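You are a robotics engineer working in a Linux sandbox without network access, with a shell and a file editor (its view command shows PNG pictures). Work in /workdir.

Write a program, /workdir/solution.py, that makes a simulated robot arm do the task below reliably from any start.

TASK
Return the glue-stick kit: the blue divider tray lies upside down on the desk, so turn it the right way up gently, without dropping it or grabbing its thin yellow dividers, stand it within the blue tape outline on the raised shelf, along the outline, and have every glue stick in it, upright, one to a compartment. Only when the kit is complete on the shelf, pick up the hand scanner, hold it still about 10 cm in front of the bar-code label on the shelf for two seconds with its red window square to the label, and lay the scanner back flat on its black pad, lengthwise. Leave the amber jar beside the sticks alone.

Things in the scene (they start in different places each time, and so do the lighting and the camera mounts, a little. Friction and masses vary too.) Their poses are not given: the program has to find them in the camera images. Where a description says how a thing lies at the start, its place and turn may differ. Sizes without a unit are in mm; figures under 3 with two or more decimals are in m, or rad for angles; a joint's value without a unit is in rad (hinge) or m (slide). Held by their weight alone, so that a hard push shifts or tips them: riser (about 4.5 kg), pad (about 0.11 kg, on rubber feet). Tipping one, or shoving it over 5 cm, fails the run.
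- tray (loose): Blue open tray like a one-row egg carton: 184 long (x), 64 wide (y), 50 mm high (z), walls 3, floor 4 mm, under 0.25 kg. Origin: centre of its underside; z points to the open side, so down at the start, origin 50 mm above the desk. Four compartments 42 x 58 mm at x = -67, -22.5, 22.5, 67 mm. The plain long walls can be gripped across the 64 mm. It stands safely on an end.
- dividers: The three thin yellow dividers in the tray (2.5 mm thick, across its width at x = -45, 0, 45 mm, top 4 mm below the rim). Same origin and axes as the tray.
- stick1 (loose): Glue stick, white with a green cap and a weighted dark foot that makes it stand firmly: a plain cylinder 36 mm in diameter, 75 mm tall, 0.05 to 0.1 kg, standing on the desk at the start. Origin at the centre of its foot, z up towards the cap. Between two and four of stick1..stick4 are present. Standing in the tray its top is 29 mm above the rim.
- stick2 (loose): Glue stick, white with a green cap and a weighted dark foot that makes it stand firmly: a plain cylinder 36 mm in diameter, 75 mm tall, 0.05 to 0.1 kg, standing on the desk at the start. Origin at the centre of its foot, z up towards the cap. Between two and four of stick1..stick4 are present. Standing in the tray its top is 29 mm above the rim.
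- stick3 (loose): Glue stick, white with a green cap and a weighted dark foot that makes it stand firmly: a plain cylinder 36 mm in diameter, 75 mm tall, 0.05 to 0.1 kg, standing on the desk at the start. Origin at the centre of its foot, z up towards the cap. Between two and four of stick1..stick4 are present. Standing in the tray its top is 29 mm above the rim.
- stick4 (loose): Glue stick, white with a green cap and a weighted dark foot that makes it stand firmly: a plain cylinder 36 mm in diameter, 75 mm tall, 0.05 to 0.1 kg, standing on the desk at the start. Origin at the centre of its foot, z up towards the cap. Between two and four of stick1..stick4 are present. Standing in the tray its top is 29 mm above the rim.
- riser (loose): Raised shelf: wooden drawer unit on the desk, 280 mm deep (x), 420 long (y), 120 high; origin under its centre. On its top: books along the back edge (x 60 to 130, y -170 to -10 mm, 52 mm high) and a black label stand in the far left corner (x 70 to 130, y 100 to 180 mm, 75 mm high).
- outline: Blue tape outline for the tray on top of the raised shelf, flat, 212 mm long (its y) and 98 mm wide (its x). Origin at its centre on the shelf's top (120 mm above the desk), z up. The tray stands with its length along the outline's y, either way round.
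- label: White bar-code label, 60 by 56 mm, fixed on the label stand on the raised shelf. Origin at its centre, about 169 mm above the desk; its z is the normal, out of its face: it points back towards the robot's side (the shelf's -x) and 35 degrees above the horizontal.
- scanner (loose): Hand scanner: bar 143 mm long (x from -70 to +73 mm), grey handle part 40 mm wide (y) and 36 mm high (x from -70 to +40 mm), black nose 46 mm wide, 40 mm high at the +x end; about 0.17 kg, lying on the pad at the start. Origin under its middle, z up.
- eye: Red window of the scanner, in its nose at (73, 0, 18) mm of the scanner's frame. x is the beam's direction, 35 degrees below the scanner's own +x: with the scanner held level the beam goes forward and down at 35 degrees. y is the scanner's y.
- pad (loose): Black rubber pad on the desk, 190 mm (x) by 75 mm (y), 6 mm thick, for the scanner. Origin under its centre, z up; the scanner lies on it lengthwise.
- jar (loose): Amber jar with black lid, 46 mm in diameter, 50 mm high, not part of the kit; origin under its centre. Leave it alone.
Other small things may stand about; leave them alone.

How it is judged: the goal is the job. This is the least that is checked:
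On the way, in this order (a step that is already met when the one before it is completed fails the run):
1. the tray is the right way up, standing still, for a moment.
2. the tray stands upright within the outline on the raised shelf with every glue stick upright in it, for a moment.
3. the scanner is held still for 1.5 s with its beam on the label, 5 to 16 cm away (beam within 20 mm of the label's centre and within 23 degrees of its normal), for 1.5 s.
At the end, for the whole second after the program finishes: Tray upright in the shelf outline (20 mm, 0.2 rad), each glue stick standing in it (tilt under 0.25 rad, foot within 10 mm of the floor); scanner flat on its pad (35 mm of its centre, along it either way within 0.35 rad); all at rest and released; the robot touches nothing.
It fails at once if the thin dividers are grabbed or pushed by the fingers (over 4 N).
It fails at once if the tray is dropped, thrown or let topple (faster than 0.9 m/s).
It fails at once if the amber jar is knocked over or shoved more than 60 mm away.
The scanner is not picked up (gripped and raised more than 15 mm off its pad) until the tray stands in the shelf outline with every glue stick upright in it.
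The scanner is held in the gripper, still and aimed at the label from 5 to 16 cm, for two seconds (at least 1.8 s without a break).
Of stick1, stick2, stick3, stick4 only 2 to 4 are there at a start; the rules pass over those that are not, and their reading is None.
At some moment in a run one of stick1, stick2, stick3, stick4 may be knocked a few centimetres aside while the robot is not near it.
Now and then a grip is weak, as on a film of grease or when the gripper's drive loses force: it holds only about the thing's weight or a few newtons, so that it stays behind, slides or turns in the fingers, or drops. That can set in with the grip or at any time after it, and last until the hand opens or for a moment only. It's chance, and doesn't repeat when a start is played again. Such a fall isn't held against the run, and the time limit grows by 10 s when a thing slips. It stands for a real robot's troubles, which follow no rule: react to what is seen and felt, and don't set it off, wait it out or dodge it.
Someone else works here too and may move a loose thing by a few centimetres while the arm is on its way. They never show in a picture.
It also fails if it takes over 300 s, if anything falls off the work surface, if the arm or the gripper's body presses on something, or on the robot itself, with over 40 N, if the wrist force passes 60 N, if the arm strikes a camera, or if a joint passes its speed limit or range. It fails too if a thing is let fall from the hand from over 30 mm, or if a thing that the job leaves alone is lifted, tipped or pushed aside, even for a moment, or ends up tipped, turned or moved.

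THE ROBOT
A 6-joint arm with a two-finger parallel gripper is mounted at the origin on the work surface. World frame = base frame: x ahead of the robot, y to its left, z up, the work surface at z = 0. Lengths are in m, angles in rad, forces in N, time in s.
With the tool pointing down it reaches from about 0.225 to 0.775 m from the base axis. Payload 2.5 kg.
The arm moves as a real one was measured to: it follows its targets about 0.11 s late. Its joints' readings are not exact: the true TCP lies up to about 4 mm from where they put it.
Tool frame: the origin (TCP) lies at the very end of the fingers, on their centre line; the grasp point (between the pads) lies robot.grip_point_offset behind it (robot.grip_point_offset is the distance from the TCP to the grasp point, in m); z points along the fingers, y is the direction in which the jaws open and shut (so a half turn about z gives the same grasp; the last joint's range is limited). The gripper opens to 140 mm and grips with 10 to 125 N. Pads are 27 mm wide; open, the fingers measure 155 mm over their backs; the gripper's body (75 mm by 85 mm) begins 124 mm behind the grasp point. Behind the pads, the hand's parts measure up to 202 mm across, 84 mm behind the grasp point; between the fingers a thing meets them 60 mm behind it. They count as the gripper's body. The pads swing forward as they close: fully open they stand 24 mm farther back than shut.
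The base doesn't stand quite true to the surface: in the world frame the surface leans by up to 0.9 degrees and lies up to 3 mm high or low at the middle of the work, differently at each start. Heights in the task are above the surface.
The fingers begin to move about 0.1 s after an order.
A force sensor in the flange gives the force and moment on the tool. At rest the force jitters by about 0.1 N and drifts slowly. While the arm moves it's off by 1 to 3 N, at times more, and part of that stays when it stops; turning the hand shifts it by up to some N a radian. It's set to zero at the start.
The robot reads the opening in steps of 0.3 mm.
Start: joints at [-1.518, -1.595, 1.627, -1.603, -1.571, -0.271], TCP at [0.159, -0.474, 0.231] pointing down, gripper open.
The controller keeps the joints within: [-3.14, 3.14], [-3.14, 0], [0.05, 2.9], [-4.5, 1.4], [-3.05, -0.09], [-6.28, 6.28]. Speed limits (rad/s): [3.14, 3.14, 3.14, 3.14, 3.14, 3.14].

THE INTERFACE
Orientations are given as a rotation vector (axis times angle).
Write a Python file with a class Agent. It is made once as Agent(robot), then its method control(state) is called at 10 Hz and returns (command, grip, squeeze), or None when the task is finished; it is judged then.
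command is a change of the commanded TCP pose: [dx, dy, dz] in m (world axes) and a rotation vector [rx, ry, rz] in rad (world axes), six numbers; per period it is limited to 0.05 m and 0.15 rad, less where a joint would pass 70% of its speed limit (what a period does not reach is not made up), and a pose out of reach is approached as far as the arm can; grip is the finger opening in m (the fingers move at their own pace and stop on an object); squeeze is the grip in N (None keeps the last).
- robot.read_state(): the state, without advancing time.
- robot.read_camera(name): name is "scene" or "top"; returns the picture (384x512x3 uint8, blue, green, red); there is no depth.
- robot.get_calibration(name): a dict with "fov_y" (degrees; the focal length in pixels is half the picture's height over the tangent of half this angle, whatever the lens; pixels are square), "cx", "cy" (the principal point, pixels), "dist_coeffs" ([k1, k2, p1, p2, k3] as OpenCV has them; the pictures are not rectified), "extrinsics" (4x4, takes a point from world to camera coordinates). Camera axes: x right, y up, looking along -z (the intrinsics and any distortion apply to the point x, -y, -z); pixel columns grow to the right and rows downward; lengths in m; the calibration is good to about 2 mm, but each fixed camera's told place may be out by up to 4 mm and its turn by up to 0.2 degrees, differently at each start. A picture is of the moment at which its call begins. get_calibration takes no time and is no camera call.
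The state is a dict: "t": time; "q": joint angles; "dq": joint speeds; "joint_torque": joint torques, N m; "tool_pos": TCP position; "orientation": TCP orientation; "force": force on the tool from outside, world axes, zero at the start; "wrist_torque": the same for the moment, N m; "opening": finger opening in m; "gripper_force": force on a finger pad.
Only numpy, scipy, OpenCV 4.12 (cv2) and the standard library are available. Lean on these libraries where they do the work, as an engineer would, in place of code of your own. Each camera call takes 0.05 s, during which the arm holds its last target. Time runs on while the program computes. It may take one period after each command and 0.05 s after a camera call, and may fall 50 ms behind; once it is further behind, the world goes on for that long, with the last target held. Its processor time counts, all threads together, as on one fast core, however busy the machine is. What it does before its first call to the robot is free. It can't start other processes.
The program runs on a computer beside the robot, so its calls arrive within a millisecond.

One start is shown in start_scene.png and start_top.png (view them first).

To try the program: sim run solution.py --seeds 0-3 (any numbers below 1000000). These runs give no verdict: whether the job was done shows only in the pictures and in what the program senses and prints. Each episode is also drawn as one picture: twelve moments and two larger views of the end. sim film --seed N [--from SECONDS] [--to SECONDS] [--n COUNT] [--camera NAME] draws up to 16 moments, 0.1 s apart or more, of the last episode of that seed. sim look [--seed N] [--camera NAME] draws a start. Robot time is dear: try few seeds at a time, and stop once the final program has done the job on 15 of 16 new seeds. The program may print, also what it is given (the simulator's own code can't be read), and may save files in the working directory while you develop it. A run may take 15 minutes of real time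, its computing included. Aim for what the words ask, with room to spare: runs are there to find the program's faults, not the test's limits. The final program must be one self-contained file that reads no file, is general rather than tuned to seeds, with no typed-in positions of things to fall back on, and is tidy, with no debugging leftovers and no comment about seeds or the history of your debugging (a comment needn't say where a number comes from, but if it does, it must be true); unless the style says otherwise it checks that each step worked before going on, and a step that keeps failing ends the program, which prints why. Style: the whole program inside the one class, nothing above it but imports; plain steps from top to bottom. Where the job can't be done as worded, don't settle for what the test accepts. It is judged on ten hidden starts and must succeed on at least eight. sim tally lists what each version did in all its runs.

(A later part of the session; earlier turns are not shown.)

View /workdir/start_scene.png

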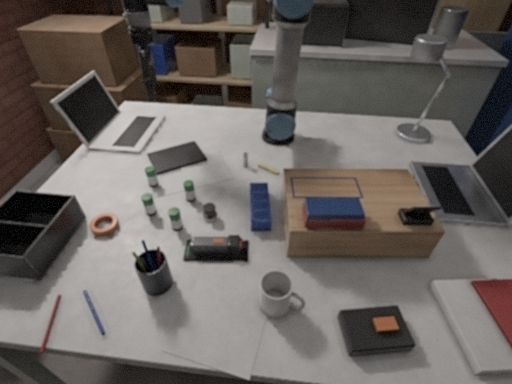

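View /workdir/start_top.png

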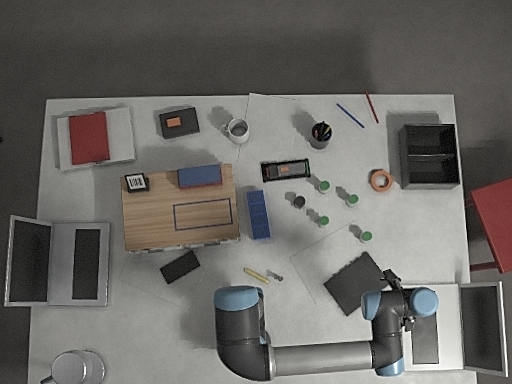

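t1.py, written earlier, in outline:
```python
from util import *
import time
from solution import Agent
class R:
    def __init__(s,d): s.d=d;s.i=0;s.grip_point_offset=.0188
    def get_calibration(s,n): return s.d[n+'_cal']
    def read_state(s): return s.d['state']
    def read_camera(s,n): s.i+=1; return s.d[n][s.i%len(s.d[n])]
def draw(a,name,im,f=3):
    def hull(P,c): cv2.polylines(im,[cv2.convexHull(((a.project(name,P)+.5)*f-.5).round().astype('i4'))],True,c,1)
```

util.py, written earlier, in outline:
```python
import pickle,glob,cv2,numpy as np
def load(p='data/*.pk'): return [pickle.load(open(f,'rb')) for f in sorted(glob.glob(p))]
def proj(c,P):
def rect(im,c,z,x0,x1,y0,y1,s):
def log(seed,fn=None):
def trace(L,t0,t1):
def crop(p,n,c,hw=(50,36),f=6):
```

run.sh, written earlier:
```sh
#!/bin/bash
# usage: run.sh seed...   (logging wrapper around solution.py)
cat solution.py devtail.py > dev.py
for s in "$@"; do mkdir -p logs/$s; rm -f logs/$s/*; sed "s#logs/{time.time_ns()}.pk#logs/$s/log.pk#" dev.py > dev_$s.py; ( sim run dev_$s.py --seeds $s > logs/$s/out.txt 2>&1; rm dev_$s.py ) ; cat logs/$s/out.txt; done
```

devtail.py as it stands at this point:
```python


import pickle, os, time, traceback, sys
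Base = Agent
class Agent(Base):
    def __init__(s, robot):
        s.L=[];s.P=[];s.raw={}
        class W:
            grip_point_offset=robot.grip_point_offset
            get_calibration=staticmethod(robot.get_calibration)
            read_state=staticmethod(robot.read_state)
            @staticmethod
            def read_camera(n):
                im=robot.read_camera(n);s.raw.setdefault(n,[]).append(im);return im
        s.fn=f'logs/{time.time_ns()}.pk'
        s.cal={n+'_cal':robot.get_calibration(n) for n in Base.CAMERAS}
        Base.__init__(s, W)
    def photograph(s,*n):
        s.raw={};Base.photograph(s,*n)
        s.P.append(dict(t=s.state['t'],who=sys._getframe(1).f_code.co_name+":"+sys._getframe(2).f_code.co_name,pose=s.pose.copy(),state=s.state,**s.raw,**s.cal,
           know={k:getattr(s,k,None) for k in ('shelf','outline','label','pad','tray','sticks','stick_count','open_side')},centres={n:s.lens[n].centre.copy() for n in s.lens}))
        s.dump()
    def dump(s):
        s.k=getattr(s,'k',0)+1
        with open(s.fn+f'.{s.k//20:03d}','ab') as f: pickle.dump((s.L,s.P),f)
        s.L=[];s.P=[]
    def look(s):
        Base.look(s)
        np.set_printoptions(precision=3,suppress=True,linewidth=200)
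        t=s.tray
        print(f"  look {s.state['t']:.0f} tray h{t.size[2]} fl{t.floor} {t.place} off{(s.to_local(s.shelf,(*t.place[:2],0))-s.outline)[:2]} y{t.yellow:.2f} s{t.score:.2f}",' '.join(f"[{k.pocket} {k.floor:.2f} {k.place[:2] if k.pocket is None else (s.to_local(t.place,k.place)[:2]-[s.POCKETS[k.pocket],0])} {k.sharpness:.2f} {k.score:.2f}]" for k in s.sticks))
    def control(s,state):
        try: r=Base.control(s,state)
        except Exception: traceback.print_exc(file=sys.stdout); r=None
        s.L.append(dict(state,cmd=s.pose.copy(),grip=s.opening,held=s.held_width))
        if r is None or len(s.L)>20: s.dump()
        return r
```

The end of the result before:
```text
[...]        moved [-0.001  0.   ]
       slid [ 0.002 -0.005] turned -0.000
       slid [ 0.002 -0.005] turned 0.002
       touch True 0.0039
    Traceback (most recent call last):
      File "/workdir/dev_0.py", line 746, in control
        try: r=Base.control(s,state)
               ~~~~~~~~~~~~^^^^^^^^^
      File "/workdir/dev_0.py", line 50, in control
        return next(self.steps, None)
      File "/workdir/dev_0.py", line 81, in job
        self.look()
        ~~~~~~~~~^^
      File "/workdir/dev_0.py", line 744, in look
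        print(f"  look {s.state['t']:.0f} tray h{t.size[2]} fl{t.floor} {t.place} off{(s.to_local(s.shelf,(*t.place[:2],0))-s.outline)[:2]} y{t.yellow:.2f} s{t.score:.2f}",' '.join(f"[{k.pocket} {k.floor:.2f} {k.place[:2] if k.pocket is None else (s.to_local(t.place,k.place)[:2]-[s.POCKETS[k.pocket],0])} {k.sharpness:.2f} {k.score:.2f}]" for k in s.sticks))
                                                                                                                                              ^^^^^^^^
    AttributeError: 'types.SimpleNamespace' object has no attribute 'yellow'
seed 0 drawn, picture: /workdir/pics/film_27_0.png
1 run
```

```bash
cd /workdir; sed -i "s/{t.yellow:.2f}/{getattr(t,'yellow',9):.2f}/" devtail.py; ./run.sh 0
```

```text
seed 0: ran (119.48 s, 4.48 s of it while the program computed)
  peaks (forces smoothed over 0.04 s; joint_speed as a share of its limit): {'wrist_N': 13.34, 'joint_speed': 0.54}; upsets: ['stick1 knocked at 52.8 s']
  printed:
      look 0 tray h0.05 fl0.0 [ 0.473 -0.135  0.427] off[-0.085 -0.319] y-0.05 s0.45 [None 0.00 [ 0.535 -0.444] 0.11 0.07] [None 0.00 [ 0.612 -0.253] 0.10 0.07] [None 0.00 [ 0.543 -0.261] 0.10 0.07] [None 0.00 [ 0.473 -0.317] 0.10 0.08]
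       moved [-0.001 -0.   ]
       slid [ 0.002 -0.005] turned -0.000
       slid [ 0.002 -0.005] turned 0.001
       touch True 0.0039
      look 25 tray h0.184 fl0.12 [0.516 0.191 1.745] off[-0.    -0.001] y9.00 s0.43 [None 0.00 [ 0.535 -0.444] 0.11 0.07] [None 0.00 [ 0.612 -0.253] 0.10 0.07] [None 0.00 [ 0.543 -0.261] 0.10 0.06] [None 0.00 [ 0.474 -0.317] 0.10 0.07]
       moved [ 0.001 -0.   ]
       slid [0.017 0.009] turned -0.016
    40 s: the tray has shifted in the hand, adjusting
       slid [-0.     0.001] turned -0.004
       touch True 0.0101
       top error -0.0030
       scene error 0.0006 0.0063 1.59
      look 50 tray h0.05 fl0.12 [ 0.516  0.194 -1.452] off[0.003 0.002] y0.11 s0.42 [None 0.00 [ 0.532 -0.445] 0.11 0.07] [None 0.00 [ 0.609 -0.253] 0.10 0.07] [None 0.00 [ 0.54  -0.261] 0.10 0.06] [None 0.00 [ 0.471 -0.317] 0.10 0.07]
       moved [ 0.001 -0.023]
    54 s, move_stick: it has been moved
      look 57 tray h0.05 fl0.12 [ 0.516  0.194 -1.451] off[0.003 0.002] y0.11 s0.41 [None 0.00 [ 0.464 -0.434] 0.11 0.07] [None 0.00 [ 0.609 -0.254] 0.10 0.06] [None 0.00 [ 0.54  -0.261] 0.10 0.06] [None 0.00 [ 0.471 -0.317] 0.10 0.07]
       moved [-0. -0.]
       tray moved [-0.  0.]
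       stick -0.0006 -0.0014 -0.38
       tray moved [-0.001 -0.001]
       stick 0.0012 -0.0009 -0.36
       touch False -0.006
      look 79 tray h0.05 fl0.12 [ 0.516  0.194 -1.455] off[0.003 0.002] y0.07 s0.40 [1 0.12 [-0.003 -0.002] 0.12 0.09] [None 0.00 [ 0.609 -0.254] 0.10 0.06] [None 0.00 [ 0.54  -0.261] 0.10 0.06] [None 0.00 [ 0.471 -0.317] 0.10 0.07]
       moved [0. 0.]
       tray moved [-0.  0.]
       stick 0.0017 0.0001 -0.38
       tray moved [-0.001 -0.001]
       stick 0.0005 -0.0015 -0.65
       touch True 0.0032
      look 100 tray h0.05 fl0.12 [ 0.518  0.203 -1.432] off[0.006 0.011] y0.04 s0.39 [1 0.12 [ 0.004 -0.004] 0.11 0.08] [2 0.12 [ 0.007 -0.005] 0.11 0.08] [None 0.00 [ 0.54  -0.261] 0.10 0.07] [None 0.00 [ 0.471 -0.317] 0.10 0.07]
       moved [-0.001 -0.001]
       tray moved [-0. -0.]
       stick 0.0002 -0.0003 -0.33
       tray moved [-0.  0.]
       stick -0.0012 -0.0008 -0.26
    113 s: the stick caught on an edge, trying beside it
    114 s: the stick caught on an edge, trying beside it
    115 s: the stick caught on an edge, trying beside it
    117 s: the stick caught on an edge, trying beside it
    118 s: the stick caught on an edge, trying beside it
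    Stopped at 118 s: the stick does not go into its compartment
seed 0 drawn, picture: /workdir/pics/film_28_0.png
1 run
```

```bash
cd /workdir; cat > t4.py <<'E'
from t1 import *
import sys
L,P=log(int(sys.argv[1]))
ims=[]
for i,p in enumerate(P):
    if p['who'].startswith('look:') and p['t']>10:
        a=at(p);t=a.find_tray()
        if not t.upright: continue
        S=a.pictures['top'];S['cool']=-S['warm']
        st=a.to_world(a.shelf,a.outline);st[2]=a.shelf[2]-np.pi/2
        print(round(p['t']),[(c,((a.fit(['top'],c,t.body,st)[0]-st)*1000).round(1)) for c in ('blue','cool','tray','dark')],((t.place-st)*1000).round(1))
        im=draw(a,'top',np.mean(p['top'],0).astype('u1'),8) if 0 else cv2.resize(np.mean(p['top'],0).astype('u1'),None,fx=8,fy=8,interpolation=cv2.INTER_CUBIC)
        cv2.polylines(im,[cv2.convexHull(((a.project('top',a.to_world(t.place,t.body))+.5)*8-.5).round().astype('i4'))],True,(0,0,255),1)
        u,v=(a.project('top',np.array([*st[:2],.15]))[0]*8).astype(int);ims.append(cv2.convertScaleAbs(im[v-216:v+216,u-300:u+300],alpha=1.4))
ims+=[crop(p,'scene',[*p['pose'][:2],.19]) for p in P if 'move_' in p['who'] and p['t']>30]
grid(ims[:18],3)
E
python3 t4.py 0; python3 -c "
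from util import *
L,P=log(0);trace(L,72,75);trace(L,94,96.5);trace(L,112,114)"
```

View /tmp/a.png

```text
50 [('blue', array([4.3, 5.5, 4.1])), ('cool', array([4.4, 6. , 3.5])), ('tray', array([ 4.7,  7.6, 12. ])), ('dark', array([ -1.4,   5.8, -22.5]))] [  2.6   2.8 -11.8]
57 [('blue', array([ 3.7,  5.7, -5.1])), ('cool', array([4.2, 5.9, 1.8])), ('tray', array([4.2, 7.6, 7.5])), ('dark', array([ -2. ,   5.2, -27. ]))] [  2.3   2.7 -15.1]
79 [('blue', array([4.7, 5. , 7. ])), ('cool', array([4.3, 5.9, 1. ])), ('tray', array([ 4.9,  7.5, 11.8])), ('dark', array([ -1.2,   5.7, -26.2]))] [  2.8   2.6 -14. ]
100 [('blue', array([4.2, 6. , 1.5])), ('cool', array([ 3.9,  6.4, -1.9])), ('tray', array([ 4.5,  7.6, 10.8])), ('dark', array([ -0.9,   6.1, -31.8]))] [ 4.3 11.7  6.1]
72.05 [ 0.5134  0.216   0.2013 -1.4507  0.    ] [-0. -0.  4.] [ 0.5 -0.8  0.1] [-0.03 -0.01 -0.  ] 35.3 10.9
72.15 [ 0.5134  0.216   0.1993 -1.4507  0.    ] [-0. -0.  4.] [ 1.2 -0.2 -0.3] [-0.02 -0.03 -0.  ] 35.3 10.9
72.25 [ 0.5134  0.216   0.1973 -1.4507  0.    ] [-0. -0.  4.] [ 0.9  0.3 -0.3] [-0.   -0.02 -0.01] 35.3 10.9
72.35 [ 0.5134  0.216   0.1953 -1.4507  0.    ] [-0. -0.  4.] [ 0.9 -0.6 -1. ] [-0.02 -0.    0.  ] 35.3 10.9
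72.45 [ 0.5134  0.216   0.1933 -1.4507  0.    ] [-0. -0.  4.] [ 1.4  0.1 -0.2] [-0.   -0.04  0.01] 35.3 10.9
72.55 [ 0.5134  0.216   0.1913 -1.4507  0.    ] [-0. -0.  4.] [ 1.5 -0.2 -0.2] [-0.03 -0.04  0.01] 35.3 10.9
72.65 [ 0.5134  0.216   0.1893 -1.4507  0.    ] [-0. -0.  4.] [ 0.5 -0.   0.2] [-0.03 -0.02  0.  ] 35.3 10.9
72.75 [ 0.5134  0.216   0.1873 -1.4507  0.    ] [-0. -0.  4.] [ 0.8 -0.6 -0.6] [-0.02 -0.01 -0.  ] 35.3 10.9
72.85 [ 0.5134  0.216   0.1866 -1.4507  0.    ] [-0.  -0.   2.7] [ 0.6  0.2 -0.1] [-0.01 -0.01 -0.  ] 35.3 10.9
72.95 [ 0.5134  0.216   0.1859 -1.4507  0.    ] [-0.1 -0.   1.6] [ 0.3  0.3 -0.8] [-0.01 -0.   -0.  ] 35.3 10.9
73.05 [ 0.5134  0.216   0.1852 -1.4507  0.    ] [-0.1 -0.   1.4] [ 0.8 -0.3 -1.1] [-0.02 -0.01 -0.  ] 35.3 10.9
73.15 [ 0.5134  0.216   0.1845 -1.4507  0.    ] [-0.   0.   1.3] [ 0.8  0.2 -0.9] [-0.01 -0.02  0.  ] 35.3 10.9
73.25 [ 0.5134  0.216   0.1838 -1.4507  0.    ] [-0.  -0.   1.3] [ 0.6 -0.1 -0.4] [-0.01 -0.01  0.01] 35.3 10.9
73.35 [ 0.5134  0.216   0.1831 -1.4507  0.    ] [0.1 0.  1.5] [ 0.6 -0.5  1.1] [0.04 0.   0.01] 35.3 11.1
73.45 [ 0.5134  0.216   0.1824 -1.4507  0.    ] [0.1 0.  1.5] [ 0.5 -0.6  1.6] [-0.02 -0.    0.  ] 35.3 11.3
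73.55 [ 0.5134  0.216   0.1817 -1.4507  0.    ] [0.1 0.  1.5] [ 0.6 -0.7  0.9] [-0.03 -0.    0.  ] 35.3 11.6
73.65 [ 0.5134  0.216   0.181  -1.4507  0.    ] [0.1 0.  1.5] [ 0.7 -0.2  1.3] [-0.03 -0.    0.  ] 35.3 11.8
73.75 [ 0.5134  0.216   0.1803 -1.4507  0.    ] [0.1 0.  1.5] [0.7 0.3 1.5] [-0.03 -0.01  0.  ] 35.3 12.0
73.85 [ 0.5134  0.216   0.1796 -1.4507  0.    ] [0.1 0.  1.5] [0.5 0.4 1.4] [-0.01  0.   -0.  ] 35.3 12.2
73.95 [ 0.5134  0.216   0.1789 -1.4507  0.    ] [0.1 0.  1.5] [0.6 0.4 1.4] [-0.01  0.02  0.01] 35.3 12.5
74.05 [ 0.5134  0.216   0.1782 -1.4507  0.    ] [0.1 0.  1.5] [ 0.6 -0.2  1.5] [-0.02  0.04 -0.  ] 35.3 11.1
74.15 [ 0.5134  0.216   0.1775 -1.4507  0.    ] [0.1 0.  1.5] [ 0.4 -0.5  1.7] [-0.02  0.01  0.  ] 35.3 11.0
74.25 [ 0.5134  0.216   0.1768 -1.4507  0.    ] [0.1 0.  1.5] [ 0.3 -0.6  1.5] [-0.03  0.04  0.  ] 35.3 11.0
74.35 [ 0.5134  0.216   0.1761 -1.4507  0.    ] [0.1 0.  1.5] [ 0.2 -0.3  1.1] [-0.04  0.05 -0.01] 35.3 11.0
74.45 [ 0.5134  0.216   0.1754 -1.4507  0.    ] [0.  0.  1.5] [-0.1 -0.5  1.2] [-0.04  0.06 -0.  ] 35.3 11.0
74.55 [ 0.5134  0.216   0.1753 -1.4507  0.    ] [0.  0.  0.9] [-0.2  0.1  2.1] [-0.03  0.07  0.  ] 35.3 11.0
74.65 [ 0.5134  0.216   0.1753 -1.4507  0.    ] [0.  0.  0.3] [ 0.2 -0.4  1.5] [-0.04  0.05 -0.01] 35.3 11.0
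74.75 [ 0.5134  0.216   0.1753 -1.4507  0.    ] [0.  0.  0.1] [ 0.2 -0.4  1.9] [-0.03  0.08  0.  ] 35.3 11.0
74.85 [ 0.5134  0.216   0.1753 -1.4507  0.    ] [-0. -0.  0.] [ 0.5 -0.1  0.6] [-0.02 -0.01 -0.  ] 38.3 0.0
74.95 [ 0.5134  0.216   0.1753 -1.4507  0.    ] [-0.  0. -0.] [ 0.4 -0.3  0.6] [-0.01 -0.01  0.  ] 41.7 0.0
94.05 [ 0.5189  0.1694  0.2044 -1.4548  0.    ] [0.4 0.8 4. ] [ 0.4 -0.1  0. ] [-0.02 -0.02 -0.  ] 34.2 24.5
94.15 [ 0.5189  0.1694  0.2024 -1.4548  0.    ] [0.4 0.8 4. ] [ 0.7 -0.2 -0. ] [-0.03 -0.02 -0.  ] 34.2 24.5
94.25 [ 0.5189  0.1694  0.2004 -1.4548  0.    ] [0.4 0.8 3.9] [ 1.3  0.1 -0.3] [-0.01 -0.02  0.  ] 34.2 24.5
94.35 [ 0.5189  0.1694  0.1984 -1.4548  0.    ] [0.4 0.8 4. ] [ 1.1  0.2 -0.2] [-0.02 -0.03  0.  ] 34.2 24.5
94.45 [ 0.5189  0.1694  0.1964 -1.4548  0.    ] [0.4 0.8 4. ] [ 0.8 -0.1 -0.3] [-0.02 -0.   -0.01] 34.2 24.5
94.55 [ 0.5189  0.1694  0.1944 -1.4548  0.    ] [0.4 0.8 4. ] [ 0.1 -0.1 -0.7] [-0.01 -0.    0.01] 34.2 24.5
94.65 [ 0.5189  0.1694  0.1924 -1.4548  0.    ] [0.4 0.8 4. ] [ 1.2 -0.1 -0.7] [-0.02 -0.02  0.01] 34.2 24.5
94.75 [ 0.5189  0.1694  0.1904 -1.4548  0.    ] [0.4 0.8 4. ] [ 0.5  0.6 -0.7] [-0.   -0.01  0.01] 34.2 24.5
94.85 [ 0.5189  0.1694  0.1884 -1.4548  0.    ] [0.4 0.8 4. ] [ 0.8  0.5 -0.7] [-0.   -0.01  0.01] 34.2 24.5
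94.95 [ 0.5189  0.1694  0.1864 -1.4548  0.    ] [0.4 0.8 4. ] [ 0.6  0.2 -0.6] [-0.01 -0.02 -0.01] 34.2 24.5
95.05 [ 0.5189  0.1694  0.1857 -1.4548  0.    ] [0.4 0.8 2.7] [ 0.7  0.2 -0.7] [-0.02 -0.02 -0.01] 34.2 24.5
95.15 [ 0.5189  0.1694  0.185  -1.4548  0.    ] [0.3 0.8 1.6] [ 0.8 -0.2 -0.8] [-0.03 -0.    0.  ] 34.2 24.5
95.25 [ 0.5189  0.1694  0.1843 -1.4548  0.    ] [0.4 0.8 1.4] [ 0.4  0.2 -1.3] [-0.02  0.    0.  ] 34.2 24.5
95.35 [ 0.5189  0.1694  0.1836 -1.4548  0.    ] [0.4 0.8 1.3] [-0.1 -0.5 -0.9] [-0.02  0.02 -0.01] 34.2 24.5
95.45 [ 0.5189  0.1694  0.1829 -1.4548  0.    ] [0.4 0.8 1.3] [ 0.6 -0.2 -0.9] [-0.02  0.    0.  ] 34.2 24.5
95.55 [ 0.5189  0.1694  0.1822 -1.4548  0.    ] [0.4 0.8 1.3] [ 0.2 -0.1 -0.7] [-0.01  0.   -0.01] 34.2 24.5
95.65 [ 0.5189  0.1694  0.1836 -1.4548  0.    ] [ 0.5  0.7 -0.3] [-2.  -2.1  8.3] [-0.58  0.83  0.02] 34.2 25.3
95.75 [ 0.5189  0.1694  0.1836 -1.4548  0.    ] [ 0.6  0.6 -0.3] [-1.1 -1.2  6.6] [-0.41  0.63  0.02] 34.2 25.1
95.85 [ 0.5189  0.1694  0.1836 -1.4548  0.    ] [ 0.4  0.8 -0.1] [ 0.6 -0.1 -0.7] [ 0.01 -0.03  0.01] 34.2 24.6
95.95 [ 0.5189  0.1694  0.1836 -1.4548  0.    ] [ 0.4  0.8 -0. ] [ 0.6  0.1 -0.2] [-0.02 -0.01 -0.01] 37.3 0.0
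96.05 [ 0.5189  0.1694  0.1836 -1.4548  0.    ] [0.4 0.8 0. ] [ 0.7 -0.1 -0.3] [-0.01 -0.    0.  ] 40.7 0.0
96.15 [ 0.5189  0.1694  0.1836 -1.4548  0.    ] [ 0.4  0.8 -0. ] [ 0.2 -0.1 -0.1] [-0.   -0.01 -0.  ] 43.7 0.0
96.25 [ 0.5189  0.1694  0.1836 -1.4548  0.    ] [ 0.4  0.8 -0. ] [ 1.  -0.1 -0.3] [-0.02  0.    0.  ] 47.1 0.0
96.35 [ 0.5189  0.1694  0.1836 -1.4548  0.    ] [ 0.4  0.8 -0. ] [ 0.9 -0.2 -0.1] [-0.01 -0.01 -0.  ] 50.2 0.0
96.45 [ 0.5189  0.1694  0.1881 -1.4548  0.    ] [ 0.4  0.8 -4.6] [ 0.5  0.1 -0.2] [-0.   -0.01 -0.  ] 50.2 0.0
112.08 [ 0.5085  0.2704  0.2311 -1.4325  0.    ] [0.5 1.  1.9] [ 0.6  0.2 -1.2] [-0. -0.  0.] 34.2 24.5
112.18 [ 0.5085  0.2704  0.2301 -1.4325  0.    ] [0.5 1.  1.9] [ 0.7  0.4 -0.7] [-0.   -0.02  0.01] 34.2 24.5
112.28 [ 0.5085  0.2704  0.2291 -1.4325  0.    ] [0.5 1.  1.9] [ 1.1  0.5 -0.1] [-0.01 -0.02  0.  ] 34.2 24.5
112.38 [ 0.5085  0.2704  0.2281 -1.4325  0.    ] [0.5 1.  1.9] [ 1.   0.5 -0.9] [ 0.   -0.01  0.  ] 34.2 24.5
112.48 [ 0.5085  0.2704  0.2298 -1.4325  0.    ] [ 0.7  0.9 -0.3] [-1.5 -2.2 10. ] [-0.75  0.99  0.03] 34.2 25.4
112.58 [ 0.5085  0.2704  0.2319 -1.4325  0.    ] [ 0.7  0.9 -2.4] [-1.7 -2.1  8.5] [-0.68  1.    0.04] 34.2 25.3
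112.68 [ 0.5085  0.2704  0.2341 -1.4325  0.    ] [ 0.5  1.  -4. ] [ 1.1 -0.4 -1.7] [-0.02 -0.01  0.  ] 34.2 24.5
112.78 [ 0.5087  0.2689  0.2341 -1.4325  0.    ] [ 0.3  2.5 -2.2] [ 0.5 -0.1 -2. ] [-0.01 -0.    0.  ] 34.2 24.5
112.88 [ 0.5089  0.2674  0.2341 -1.4325  0.    ] [ 0.2  3.7 -0.5] [ 1.2  0.7 -1.6] [ 0.03 -0.    0.01] 34.2 24.5
112.98 [ 0.5089  0.2674  0.2341 -1.4325  0.    ] [ 0.3  2.5 -0.1] [ 0.9  0.5 -1.4] [ 0.   -0.01  0.01] 34.2 24.5
113.08 [ 0.5089  0.2674  0.2341 -1.4325  0.    ] [ 0.5  1.3 -0.1] [ 0.8  0.4 -1.1] [-0.02 -0.02  0.01] 34.2 24.5
113.18 [ 0.5089  0.2674  0.2331 -1.4325  0.    ] [0.5 1.1 0.9] [ 0.8  0.3 -0.7] [-0.   -0.02  0.01] 34.2 24.5
113.28 [ 0.5089  0.2674  0.2321 -1.4325  0.    ] [0.5 1.  1.7] [ 1.   0.2 -0.5] [-0.   -0.02  0.  ] 34.2 24.5
113.38 [ 0.5089  0.2674  0.2311 -1.4325  0.    ] [0.5 1.  1.9] [ 0.4  0.1 -0.9] [-0.03 -0.01 -0.  ] 34.2 24.5
113.48 [ 0.5089  0.2674  0.2301 -1.4325  0.    ] [0.5 1.  1.9] [ 0.7 -0.  -0.7] [-0.02 -0.01  0.  ] 34.2 24.5
113.58 [ 0.5089  0.2674  0.2291 -1.4325  0.    ] [0.5 1.  1.9] [ 0.7  0.3 -0.6] [-0.02 -0.01 -0.01] 34.2 24.5
113.68 [ 0.5089  0.2674  0.2281 -1.4325  0.    ] [0.5 1.  1.9] [ 0.8  0.3 -0.7] [-0.01 -0.02  0.01] 34.2 24.5
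113.78 [ 0.5089  0.2674  0.2297 -1.4325  0.    ] [ 0.7  0.9 -0.3] [-1.8 -2.2  9.7] [-0.81  0.87  0.04] 34.2 25.3
113.88 [ 0.5089  0.2674  0.2319 -1.4325  0.    ] [ 0.7  0.8 -2.5] [-1.2 -2.2  8.5] [-0.76  0.92  0.04] 34.2 25.3
113.98 [ 0.5089  0.2674  0.2341 -1.4325  0.    ] [ 0.5  1.  -4. ] [ 0.8 -0.8 -1.7] [-0.02 -0.01 -0.  ] 34.2 24.5
```

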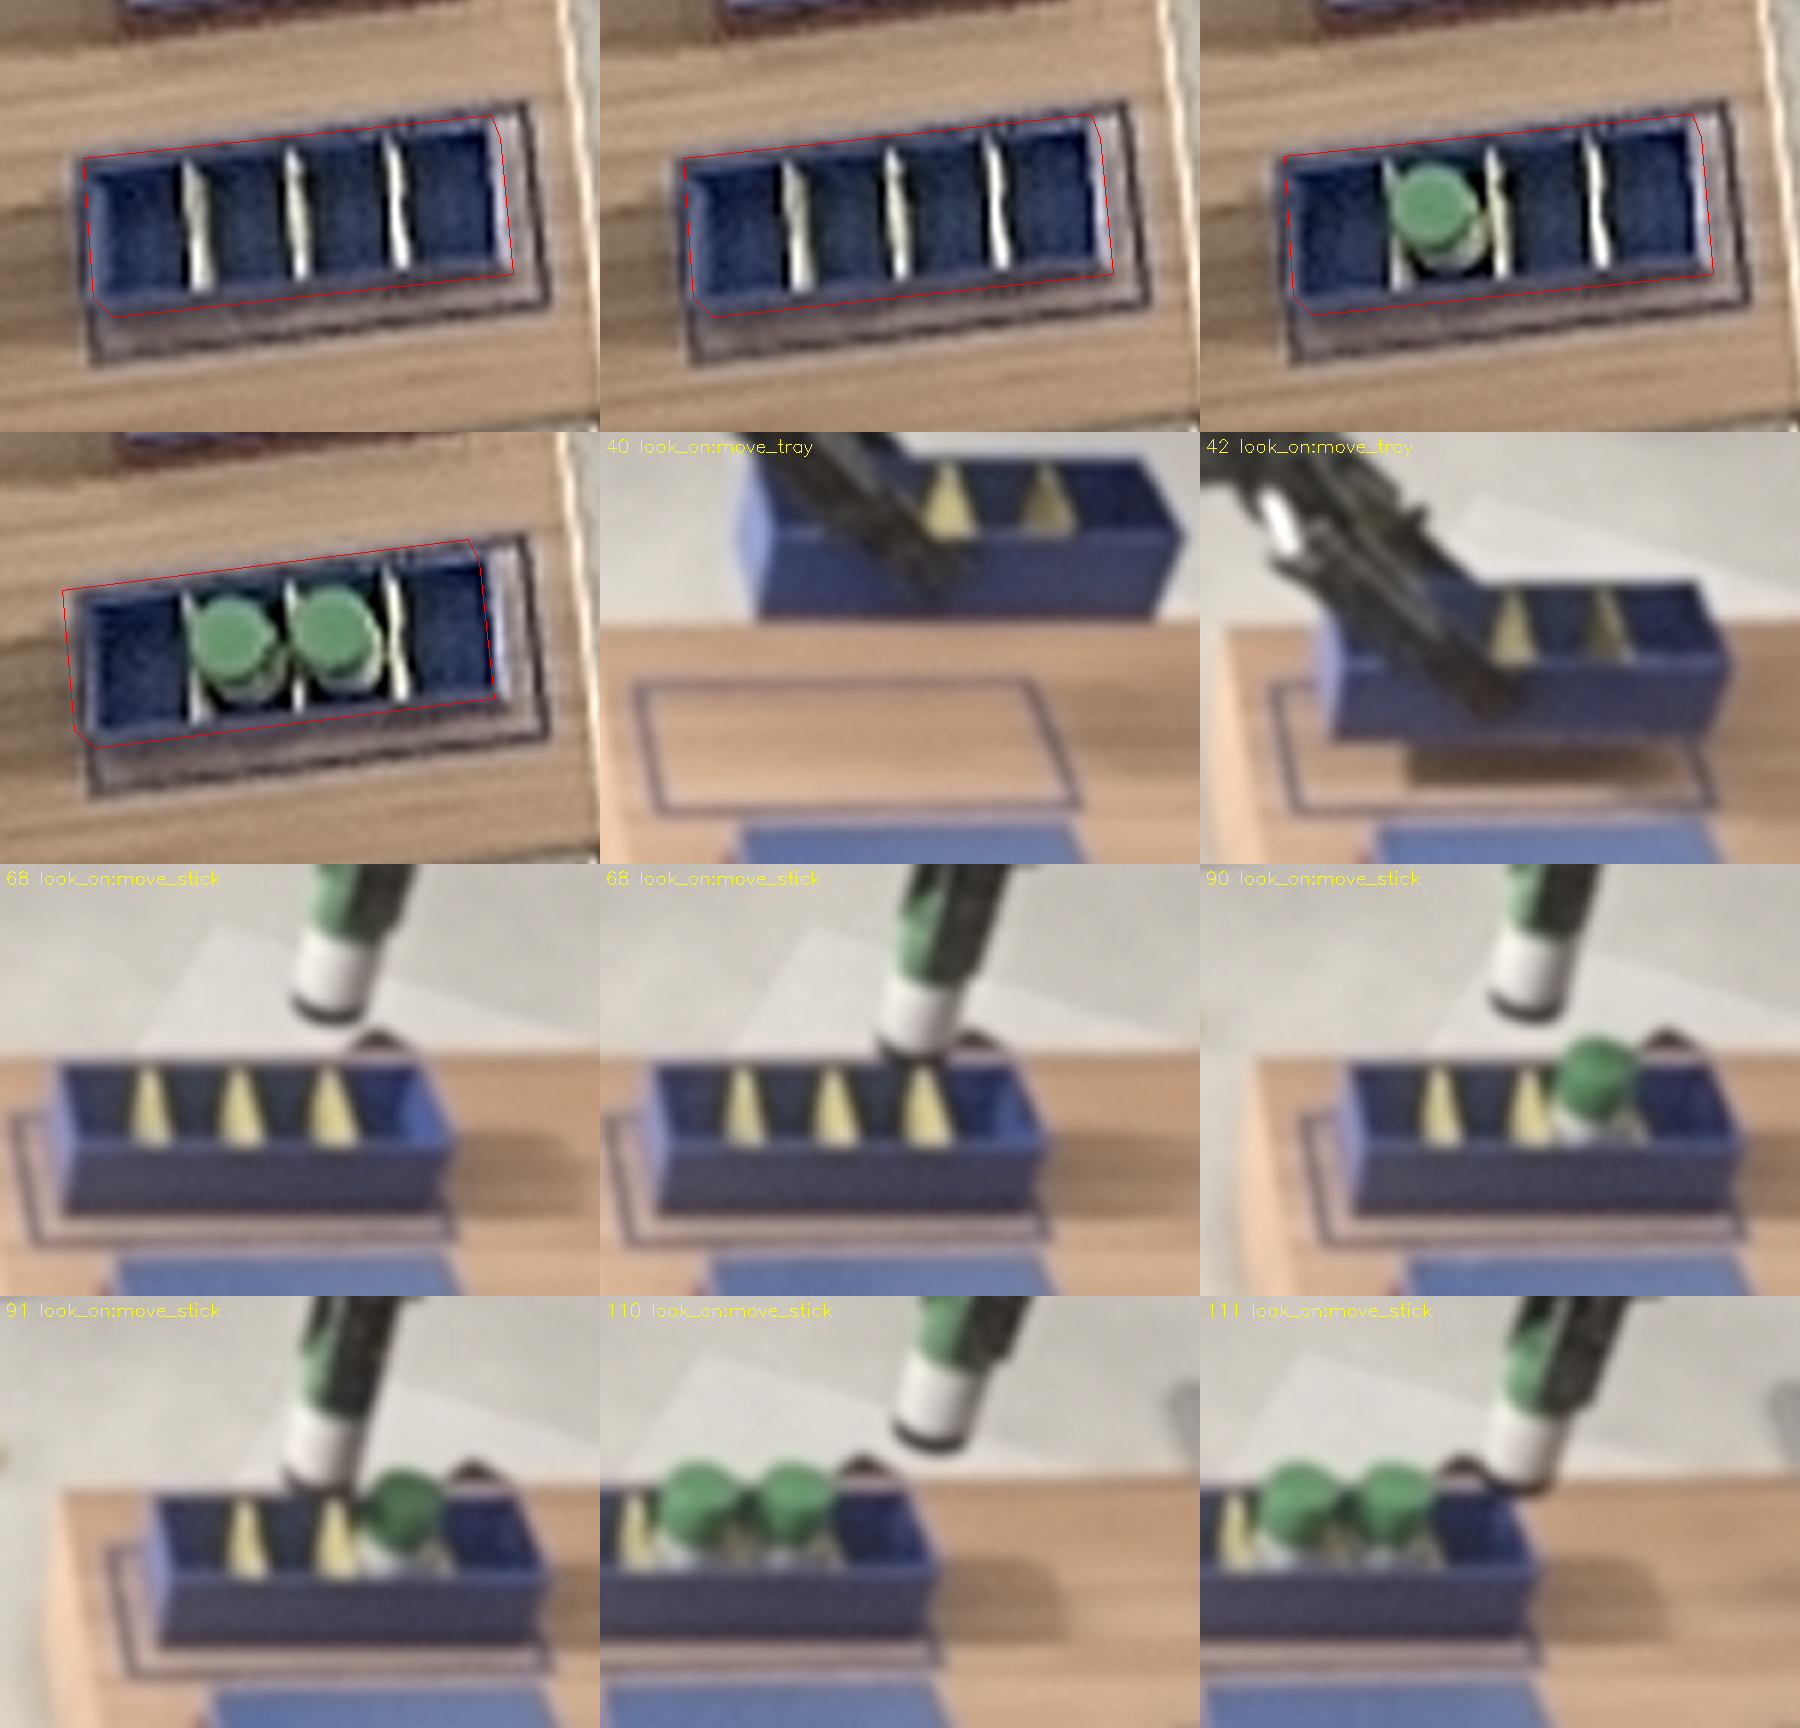

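```bash
cd /workdir; python3 -c "
from util import *
L,P=log(0)
for i in range(1,len(L)):
    if L[i]['held'] and not L[i-1]['held']:
        print('---');trace(L,L[i]['t']-1,L[i]['t']+(1.5 if 20<L[i]['t']<70 else .2))
print([(round(l['t'],1),round(l['gripper_force'],1)) for l in L if l['held'] and 20<l['t']<76][::4])
"; sim tally
```

```text
---
8.41 [ 0.4612 -0.1405  0.0207  0.4271  0.7854] [-0.1  0.   0.3] [-6.2 -4.5  3.8] [ 0.44 -0.99  0.08] 89.8 0.0
8.51 [ 0.4612 -0.1405  0.0207  0.4271  0.7854] [-0.  0.  0.] [-5.9 -4.2  3.7] [ 0.43 -0.99  0.1 ] 89.8 0.0
8.61 [ 0.4612 -0.1405  0.0207  0.4271  0.7854] [-0. -0. -0.] [-6.  -4.5  4. ] [ 0.43 -0.99  0.09] 89.8 0.0
8.71 [ 0.4612 -0.1405  0.0207  0.4271  0.7854] [-0. -0.  0.] [-5.8 -4.6  3.8] [ 0.43 -0.99  0.08] 83.4 0.0
8.81 [ 0.4612 -0.1405  0.0207  0.4271  0.7854] [-0. -0.  0.] [-5.9 -4.5  4. ] [ 0.44 -0.99  0.09] 77.0 0.0
8.91 [ 0.4612 -0.1405  0.0207  0.4271  0.7854] [-0.  0. -0.] [-5.9 -4.5  4. ] [ 0.43 -0.99  0.09] 70.9 0.0
9.01 [ 0.4612 -0.1405  0.0207  0.4271  0.7854] [-0.  0.  0.] [-5.8 -4.   4.4] [ 0.49 -0.9   0.04] 64.4 0.7
9.11 [ 0.4612 -0.1405  0.0207  0.4271  0.7854] [ 0.  -0.   0.2] [-5.8 -4.3  6.7] [ 0.38 -0.44  0.06] 63.4 30.5
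9.21 [ 0.4612 -0.1405  0.0207  0.4271  0.7854] [ 0.  -0.   0.2] [-5.9 -4.4  6.5] [ 0.38 -0.45  0.06] 63.4 30.5
9.31 [ 0.4612 -0.1405  0.0207  0.4271  0.7854] [ 0.  -0.   0.2] [-5.6 -4.5  6.6] [ 0.38 -0.45  0.06] 63.4 30.5
9.41 [ 0.4612 -0.1405  0.0252  0.4271  0.7854] [ 0.  -0.  -4.3] [-5.7 -4.   6.6] [ 0.37 -0.46  0.07] 63.4 30.5
9.51 [ 0.4612 -0.1405  0.0376  0.4271  0.7854] [ -0.1   0.1 -16.1] [-5.8 -4.3  0.6] [ 0.64 -1.44  0.08] 63.4 30.3
9.61 [ 0.4612 -0.1405  0.0564  0.4271  0.7854] [ -0.2   0.1 -29.8] [-4.9 -4.9  1. ] [ 0.65 -1.48  0.09] 63.4 30.3
---
35.38 [0.5168 0.1864 0.1987 1.745  0.7854] [-0.  -0.   0.5] [-2.9 -9.3  3.4] [ 1.03  0.35 -0.02] 89.8 0.0
35.48 [0.5168 0.1864 0.1987 1.745  0.7854] [-0. -0.  0.] [-3.2 -9.4  3.1] [ 1.    0.34 -0.03] 89.8 0.0
35.58 [0.5168 0.1864 0.1987 1.745  0.7854] [-0.  0. -0.] [-3.2 -9.6  3.6] [ 0.99  0.35 -0.02] 89.8 0.0
35.68 [0.5168 0.1864 0.1987 1.745  0.7854] [-0. -0. -0.] [-3.4 -9.8  3. ] [ 1.    0.35 -0.02] 83.4 0.0
35.78 [0.5168 0.1864 0.1987 1.745  0.7854] [-0. -0.  0.] [-3.3 -9.8  3.4] [ 0.99  0.34 -0.03] 77.0 0.0
35.88 [0.5168 0.1864 0.1987 1.745  0.7854] [-0. -0. -0.] [-3.6 -9.8  3.3] [ 0.99  0.35 -0.03] 70.9 0.0
35.98 [0.5168 0.1864 0.1987 1.745  0.7854] [-0.  0.  0.] [-3.6 -9.   4. ] [ 0.98  0.4  -0.1 ] 64.4 2.3
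36.08 [0.5168 0.1864 0.1987 1.745  0.7854] [0.1 0.  0.2] [-3.4 -8.8  6. ] [ 0.68  0.37 -0.04] 63.4 31.3
36.18 [0.5168 0.1864 0.1987 1.745  0.7854] [0.1 0.  0.1] [-2.8 -8.9  5.2] [0.8  0.31 0.04] 63.4 33.4
36.28 [0.5168 0.1864 0.1987 1.745  0.7854] [0. 0. 0.] [-2.8 -9.4  3.9] [0.97 0.26 0.08] 63.7 6.9
36.38 [0.5168 0.1864 0.2025 1.745  0.7854] [ 0.   0.  -3.7] [-2.7 -9.3  3.6] [0.98 0.27 0.07] 63.7 5.9
36.48 [0.5168 0.1864 0.2118 1.745  0.7854] [ -0.1  -0.  -12.4] [-2.4 -9.3  2.4] [1.17 0.3  0.05] 63.7 5.8
36.58 [0.5168 0.1864 0.224  1.745  0.7854] [ -0.1  -0.  -20.5] [-2.7 -8.8  2.4] [1.19 0.31 0.06] 63.7 5.8
36.68 [0.5168 0.1864 0.2362 1.745  0.7854] [ -0.1  -0.  -23.9] [-3.  -9.3  1.2] [ 1.15  0.4  -0.03] 63.7 5.8
36.78 [0.5168 0.1864 0.2455 1.745  0.7854] [ -0.1   0.1 -21.8] [-3.2 -8.5  1.1] [ 1.41  0.4  -0.01] 63.1 39.3
36.88 [0.5168 0.1864 0.2493 1.745  0.7854] [  0.    0.1 -14. ] [-3.5 -8.3  1.7] [ 1.42  0.41 -0.02] 63.1 39.2
36.98 [0.5164 0.1893 0.2493 1.7381 0.7854] [ 0.4 -2.8 -5.1] [-2.6 -8.7  2.1] [ 1.37  0.4  -0.02] 63.1 39.2
37.08 [0.5157 0.1957 0.2493 1.7231 0.7854] [ 1.  -8.6 -1. ] [-3.5 -9.9  1.8] [ 1.34  0.41 -0.04] 63.1 39.2
37.18 [0.5149 0.202  0.2493 1.708  0.7854] [  1.3 -11.9  -0.3] [ -3.2 -10.2   1.6] [ 1.37  0.41 -0.03] 63.1 39.2
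37.28 [0.5146 0.2049 0.2493 1.7012 0.7854] [ 1.  -9.2 -0.2] [-3.1 -9.9  0.8] [ 1.43  0.39 -0.02] 63.1 39.2
37.38 [0.5146 0.2049 0.2493 1.7012 0.7767] [ 0.4 -3.6 -0.2] [-2.8 -9.6  1.9] [ 1.49  0.35 -0.01] 63.1 39.2
37.48 [0.5146 0.2049 0.2493 1.7012 0.7518] [ 0.1 -0.6 -0.3] [-3.2 -9.4  1.3] [1.52 0.34 0.  ] 63.1 39.2
37.58 [0.5146 0.2049 0.2493 1.7012 0.7122] [-0.1  0.  -0.5] [-3.2 -9.4  0.9] [ 1.49  0.34 -0.01] 63.1 39.2
37.68 [0.5146 0.2049 0.2493 1.7012 0.6594] [-0.2  0.1 -0.5] [-4.1 -9.4  1.2] [ 1.43  0.37 -0.04] 63.1 39.3
37.78 [0.5146 0.2049 0.2493 1.7012 0.595 ] [-0.2  0.1 -0.5] [-3.4 -9.4  1.1] [ 1.35  0.35 -0.01] 63.1 39.3
37.88 [0.5146 0.2049 0.2493 1.7012 0.5205] [-0.3  0.  -0.5] [-4.3 -9.3  1.5] [1.25 0.33 0.  ] 63.1 39.2
---
62.95 [ 0.4638 -0.4345  0.055  -1.4708  0.    ] [-0.   0.   0.2] [ 1.   0.4 -0.3] [-0.01 -0.01  0.  ] 62.0 0.0
63.05 [ 0.4638 -0.4345  0.055  -1.4708  0.    ] [-0.  0.  0.] [0.3 0.4 0.6] [ 0.   -0.02 -0.  ] 62.0 0.0
63.15 [ 0.4638 -0.4345  0.055  -1.4708  0.    ] [-0.  0. -0.] [0.6 0.2 0.3] [-0.   -0.02 -0.  ] 62.0 0.0
63.25 [ 0.4638 -0.4345  0.055  -1.4708  0.    ] [-0.  0. -0.] [ 0.6  0.2 -0. ] [-0.01 -0.02  0.01] 55.6 0.0
63.35 [ 0.4638 -0.4345  0.055  -1.4708  0.    ] [ 0. -0. -0.] [0.9 0.2 0.2] [ 0.01 -0.03  0.  ] 49.2 0.0
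63.45 [ 0.4638 -0.4345  0.055  -1.4708  0.    ] [0. 0. 0.] [0.5 0.3 0.5] [ 0.   -0.05 -0.  ] 42.7 0.0
63.55 [ 0.4638 -0.4345  0.055  -1.4708  0.    ] [0. 0. 0.] [ 0.5 -0.1 -0.4] [ 0.   -0.02  0.  ] 36.3 0.0
63.65 [ 0.4638 -0.4345  0.055  -1.4708  0.    ] [ 0.1 -0.2  0.2] [ 0.9 -0.6  1.8] [-0.15 -0.04  0.  ] 34.2 24.7
63.75 [ 0.4638 -0.4345  0.055  -1.4708  0.    ] [ 0.1 -0.1  0.2] [ 0.8 -0.6  1.4] [-0.16 -0.06 -0.01] 34.2 24.9
63.85 [ 0.4638 -0.4345  0.055  -1.4708  0.    ] [ 0.  -0.1  0.1] [ 0.8 -0.   0.7] [-0.09 -0.02  0.01] 34.9 12.3
63.95 [ 0.4638 -0.4345  0.0596 -1.4708  0.    ] [ 0.  -0.1 -4.6] [ 1.  -0.4  0.6] [-0.09 -0.03 -0.  ] 35.3 11.0
64.05 [ 0.4638 -0.4345  0.0724 -1.4708  0.    ] [ -0.1   0.1 -16.6] [ 1.  -0.2 -0.7] [-0.   -0.01 -0.01] 35.3 10.9
64.15 [ 0.4638 -0.4345  0.0917 -1.4708  0.    ] [ -0.2   0.3 -30.7] [ 0.2  0.4 -1.6] [-0.    0.01 -0.01] 35.3 10.9
64.25 [ 0.4638 -0.4345  0.1159 -1.4708  0.    ] [ -0.2   0.2 -42.5] [-0.4  0.2 -1.6] [ 0.   -0.01 -0.01] 35.3 10.9
64.35 [ 0.4638 -0.4345  0.1434 -1.4708  0.    ] [ -0.    0.1 -51.1] [-0.5  0.1 -1.2] [-0.01 -0.02 -0.  ] 35.3 10.9
64.45 [ 0.4638 -0.4345  0.1725 -1.4708  0.    ] [  0.1  -0.1 -56.4] [ 0.  -0.9 -2.2] [-0.01  0.    0.01] 35.3 10.9
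64.55 [ 0.4638 -0.4345  0.2016 -1.4708  0.    ] [  0.2  -0.2 -58.3] [1.4 0.6 0.2] [-0.   -0.05  0.  ] 35.3 10.9
64.65 [ 0.4638 -0.4345  0.2291 -1.4708  0.    ] [  0.3  -0.3 -57. ] [ 0.2  0.4 -0.4] [-0.02 -0.01  0.01] 35.3 10.9
64.75 [ 0.4638 -0.4345  0.2533 -1.4708  0.    ] [  0.3  -0.4 -52.4] [0.7 0.6 0.2] [ 0.   -0.03 -0.  ] 35.3 10.9
64.85 [ 0.4638 -0.4345  0.2726 -1.4708  0.    ] [  0.3  -0.4 -44.5] [ 1.7  0.1 -0.4] [-0.01 -0.01 -0.  ] 35.3 10.9
64.95 [ 0.4638 -0.4345  0.2854 -1.4708  0.    ] [  0.3  -0.4 -33.3] [1.  0.6 0.3] [-0.01 -0.03  0.  ] 35.3 10.9
65.05 [ 0.4638 -0.4345  0.29   -1.4708  0.    ] [  0.2  -0.3 -18.9] [ 0.3  0.4 -0.1] [ 0.   -0.03 -0.01] 35.3 10.9
65.15 [ 0.4641 -0.4305  0.29   -1.4707  0.    ] [-0.1 -4.2 -6.4] [ 0.4 -0.4 -0.3] [ 0.01 -0.01  0.  ] 35.3 10.9
65.25 [ 0.4649 -0.4193  0.29   -1.4703  0.    ] [ -1.  -14.6  -1.2] [ 0.5 -0.9 -0.7] [-0.06  0.01  0.  ] 35.3 10.9
65.35 [ 0.4663 -0.4014  0.29   -1.4698  0.    ] [ -2.1 -27.7  -0.4] [ 0.9 -1.3  0.1] [-0.13 -0.01  0.  ] 35.3 10.9
65.45 [ 0.4681 -0.3777  0.29   -1.469   0.    ] [ -3.1 -40.3  -0.3] [ 1.3 -1.3 -1.7] [-0.16 -0.01 -0.02] 35.3 10.9
---
85.45 [ 0.6086 -0.2536  0.055  -2.7798  0.    ] [0.4 0.8 0.2] [ 4.7 -5.9 -0.3] [-0.21 -0.14  0.03] 62.0 0.0
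85.55 [ 0.6086 -0.2536  0.055  -2.7798  0.    ] [0.4 0.8 0. ] [ 3.9 -6.  -0.1] [-0.21 -0.15  0.03] 62.0 0.0
85.65 [ 0.6086 -0.2536  0.055  -2.7798  0.    ] [ 0.4  0.8 -0. ] [ 4.1 -6.4 -0.2] [-0.21 -0.14  0.04] 62.0 0.0
85.75 [ 0.6086 -0.2536  0.055  -2.7798  0.    ] [ 0.4  0.8 -0. ] [ 4.3 -5.9 -0.1] [-0.22 -0.14  0.05] 55.6 0.0
85.85 [ 0.6086 -0.2536  0.055  -2.7798  0.    ] [ 0.4  0.8 -0. ] [ 4.3 -6.1 -0.1] [-0.21 -0.13  0.03] 49.2 0.0
85.95 [ 0.6086 -0.2536  0.055  -2.7798  0.    ] [ 0.4  0.8 -0. ] [ 4.1 -6.  -0.3] [-0.2  -0.13  0.04] 42.7 0.0
86.05 [ 0.6086 -0.2536  0.055  -2.7798  0.    ] [0.4 0.8 0. ] [ 4.1 -6.1 -0.1] [-0.3  -0.17  0.03] 36.3 0.1
86.15 [ 0.6086 -0.2536  0.055  -2.7798  0.    ] [0.5 0.7 0.2] [ 4.2 -5.7  1.8] [-0.22 -0.1   0.03] 34.2 24.7
86.25 [ 0.6086 -0.2536  0.055  -2.7798  0.    ] [0.5 0.7 0.2] [ 4.1 -6.   2.3] [-0.22 -0.12  0.04] 34.2 24.7
86.35 [ 0.6086 -0.2536  0.055  -2.7798  0.    ] [0.5 0.7 0.2] [ 4.2 -6.   1.9] [-0.21 -0.11  0.04] 34.2 24.7
86.45 [ 0.6086 -0.2536  0.0596 -2.7798  0.    ] [ 0.5  0.7 -4.4] [ 4.2 -6.2  2. ] [-0.22 -0.11  0.04] 34.2 24.7
86.55 [ 0.6086 -0.2536  0.0724 -2.7798  0.    ] [  0.3   0.9 -16.5] [ 4.3 -5.6 -1.7] [-0.19 -0.12  0.04] 34.2 24.5
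86.65 [ 0.6086 -0.2536  0.0917 -2.7798  0.    ] [  0.1   1.  -30.7] [ 3.4 -6.2 -2.4] [-0.2  -0.11  0.03] 34.2 24.5
---
105.78 [ 0.5397 -0.261   0.055  -1.7326  0.    ] [0.5 1.1 0.2] [ 2.3 -0.  -0.3] [-0.02 -0.07  0.01] 62.0 0.0
105.88 [ 0.5397 -0.261   0.055  -1.7326  0.    ] [0.5 1.  0. ] [ 2.5 -0.3  0.1] [-0.01 -0.07  0.  ] 62.0 0.0
105.98 [ 0.5397 -0.261   0.055  -1.7326  0.    ] [ 0.5  1.  -0. ] [ 2.7 -0.4  0.3] [-0.01 -0.07  0.02] 62.0 0.0
106.08 [ 0.5397 -0.261   0.055  -1.7326  0.    ] [ 0.5  1.  -0. ] [ 2.2 -0.4  0.1] [-0.02 -0.07  0.01] 55.6 0.0
106.18 [ 0.5397 -0.261   0.055  -1.7326  0.    ] [ 0.5  1.  -0. ] [ 2.6 -0.3  0.2] [-0.01 -0.07  0.  ] 49.2 0.0
106.28 [ 0.5397 -0.261   0.055  -1.7326  0.    ] [ 0.5  1.  -0. ] [2.1 0.  0.1] [-0.01 -0.07  0.02] 42.7 0.0
106.38 [ 0.5397 -0.261   0.055  -1.7326  0.    ] [0.6 1.  0. ] [ 2.2 -0.1  0.2] [-0.02 -0.07  0.01] 36.3 0.0
106.48 [ 0.5397 -0.261   0.055  -1.7326  0.    ] [0.7 0.9 0.2] [ 2.3 -0.4  2. ] [-0.02 -0.06  0.01] 34.2 24.6
106.58 [ 0.5397 -0.261   0.055  -1.7326  0.    ] [0.7 0.9 0.2] [ 2.5 -0.3  1.8] [-0.03 -0.07  0.01] 34.2 24.6
106.68 [ 0.5397 -0.261   0.055  -1.7326  0.    ] [0.7 0.9 0.2] [ 2.1 -0.4  2.3] [-0.02 -0.07  0.02] 34.2 24.6
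106.78 [ 0.5397 -0.261   0.0596 -1.7326  0.    ] [ 0.7  0.9 -4.4] [ 2.2 -0.4  2.3] [-0.03 -0.07  0.02] 34.2 24.6
106.88 [ 0.5397 -0.261   0.0724 -1.7326  0.    ] [  0.4   1.1 -16.6] [ 1.8  0.1 -1.6] [-0.   -0.04  0.02] 34.2 24.5
106.98 [ 0.5397 -0.261   0.0917 -1.7326  0.    ] [  0.3   1.2 -30.7] [ 1.4 -0.9 -1.7] [-0.03 -0.05  0.  ] 34.2 24.5
[(36.4, 5.9), (36.8, 39.3), (37.2, 39.2), (37.6, 39.2), (38.0, 39.2), (38.4, 39.2), (38.8, 39.2), (39.2, 39.2), (39.6, 39.3), (40.0, 39.3), (40.5, 39.3), (40.9, 39.3), (41.3, 39.3), (41.9, 39.3), (42.3, 39.3), (42.7, 39.3), (43.1, 39.6), (64.2, 10.9), (64.7, 10.9), (65.0, 10.9), (65.5, 10.9), (65.8, 10.9), (66.2, 10.9), (66.7, 10.9), (67.0, 10.9), (67.5, 10.9), (68.0, 10.9), (68.4, 10.9), (69.0, 10.9), (69.3, 10.9), (69.8, 10.9), (70.2, 10.9), (70.5, 10.9), (71.0, 10.9), (71.3, 10.9), (71.8, 10.9), (72.2, 10.9), (72.5, 10.9), (73.0, 10.9), (73.3, 11.1), (73.8, 12.0), (74.2, 11.0), (74.5, 11.0)]
version 1, probe.py: 2 runs, on seeds 0-1; peak wrist force 0 N, highest fall 0 mm, largest shift of a thing to be left alone 0 mm
version 2, probe.py: 22 runs, on seeds 2-23; peak wrist force 0 N, highest fall 0 mm, largest shift of a thing to be left alone 0 mm
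version 3, dev_0.py: 1 runs, on seeds 0; peak wrist force 17 N, highest fall 0 mm, largest shift of a thing to be left alone 0 mm
version 4, dev_0.py: 1 runs, on seeds 0; peak wrist force 17 N, highest fall 2 mm, largest shift of a thing to be left alone 0 mm
version 5, dev_0.py: 1 runs, on seeds 0; peak wrist force 8 N, highest fall 0 mm, largest shift of a thing to be left alone 0 mm
version 6, dev_0.py: 1 runs, on seeds 0; peak wrist force 13 N, highest fall 0 mm, largest shift of a thing to be left alone 0 mm
The program as it stands hasn't run.
```

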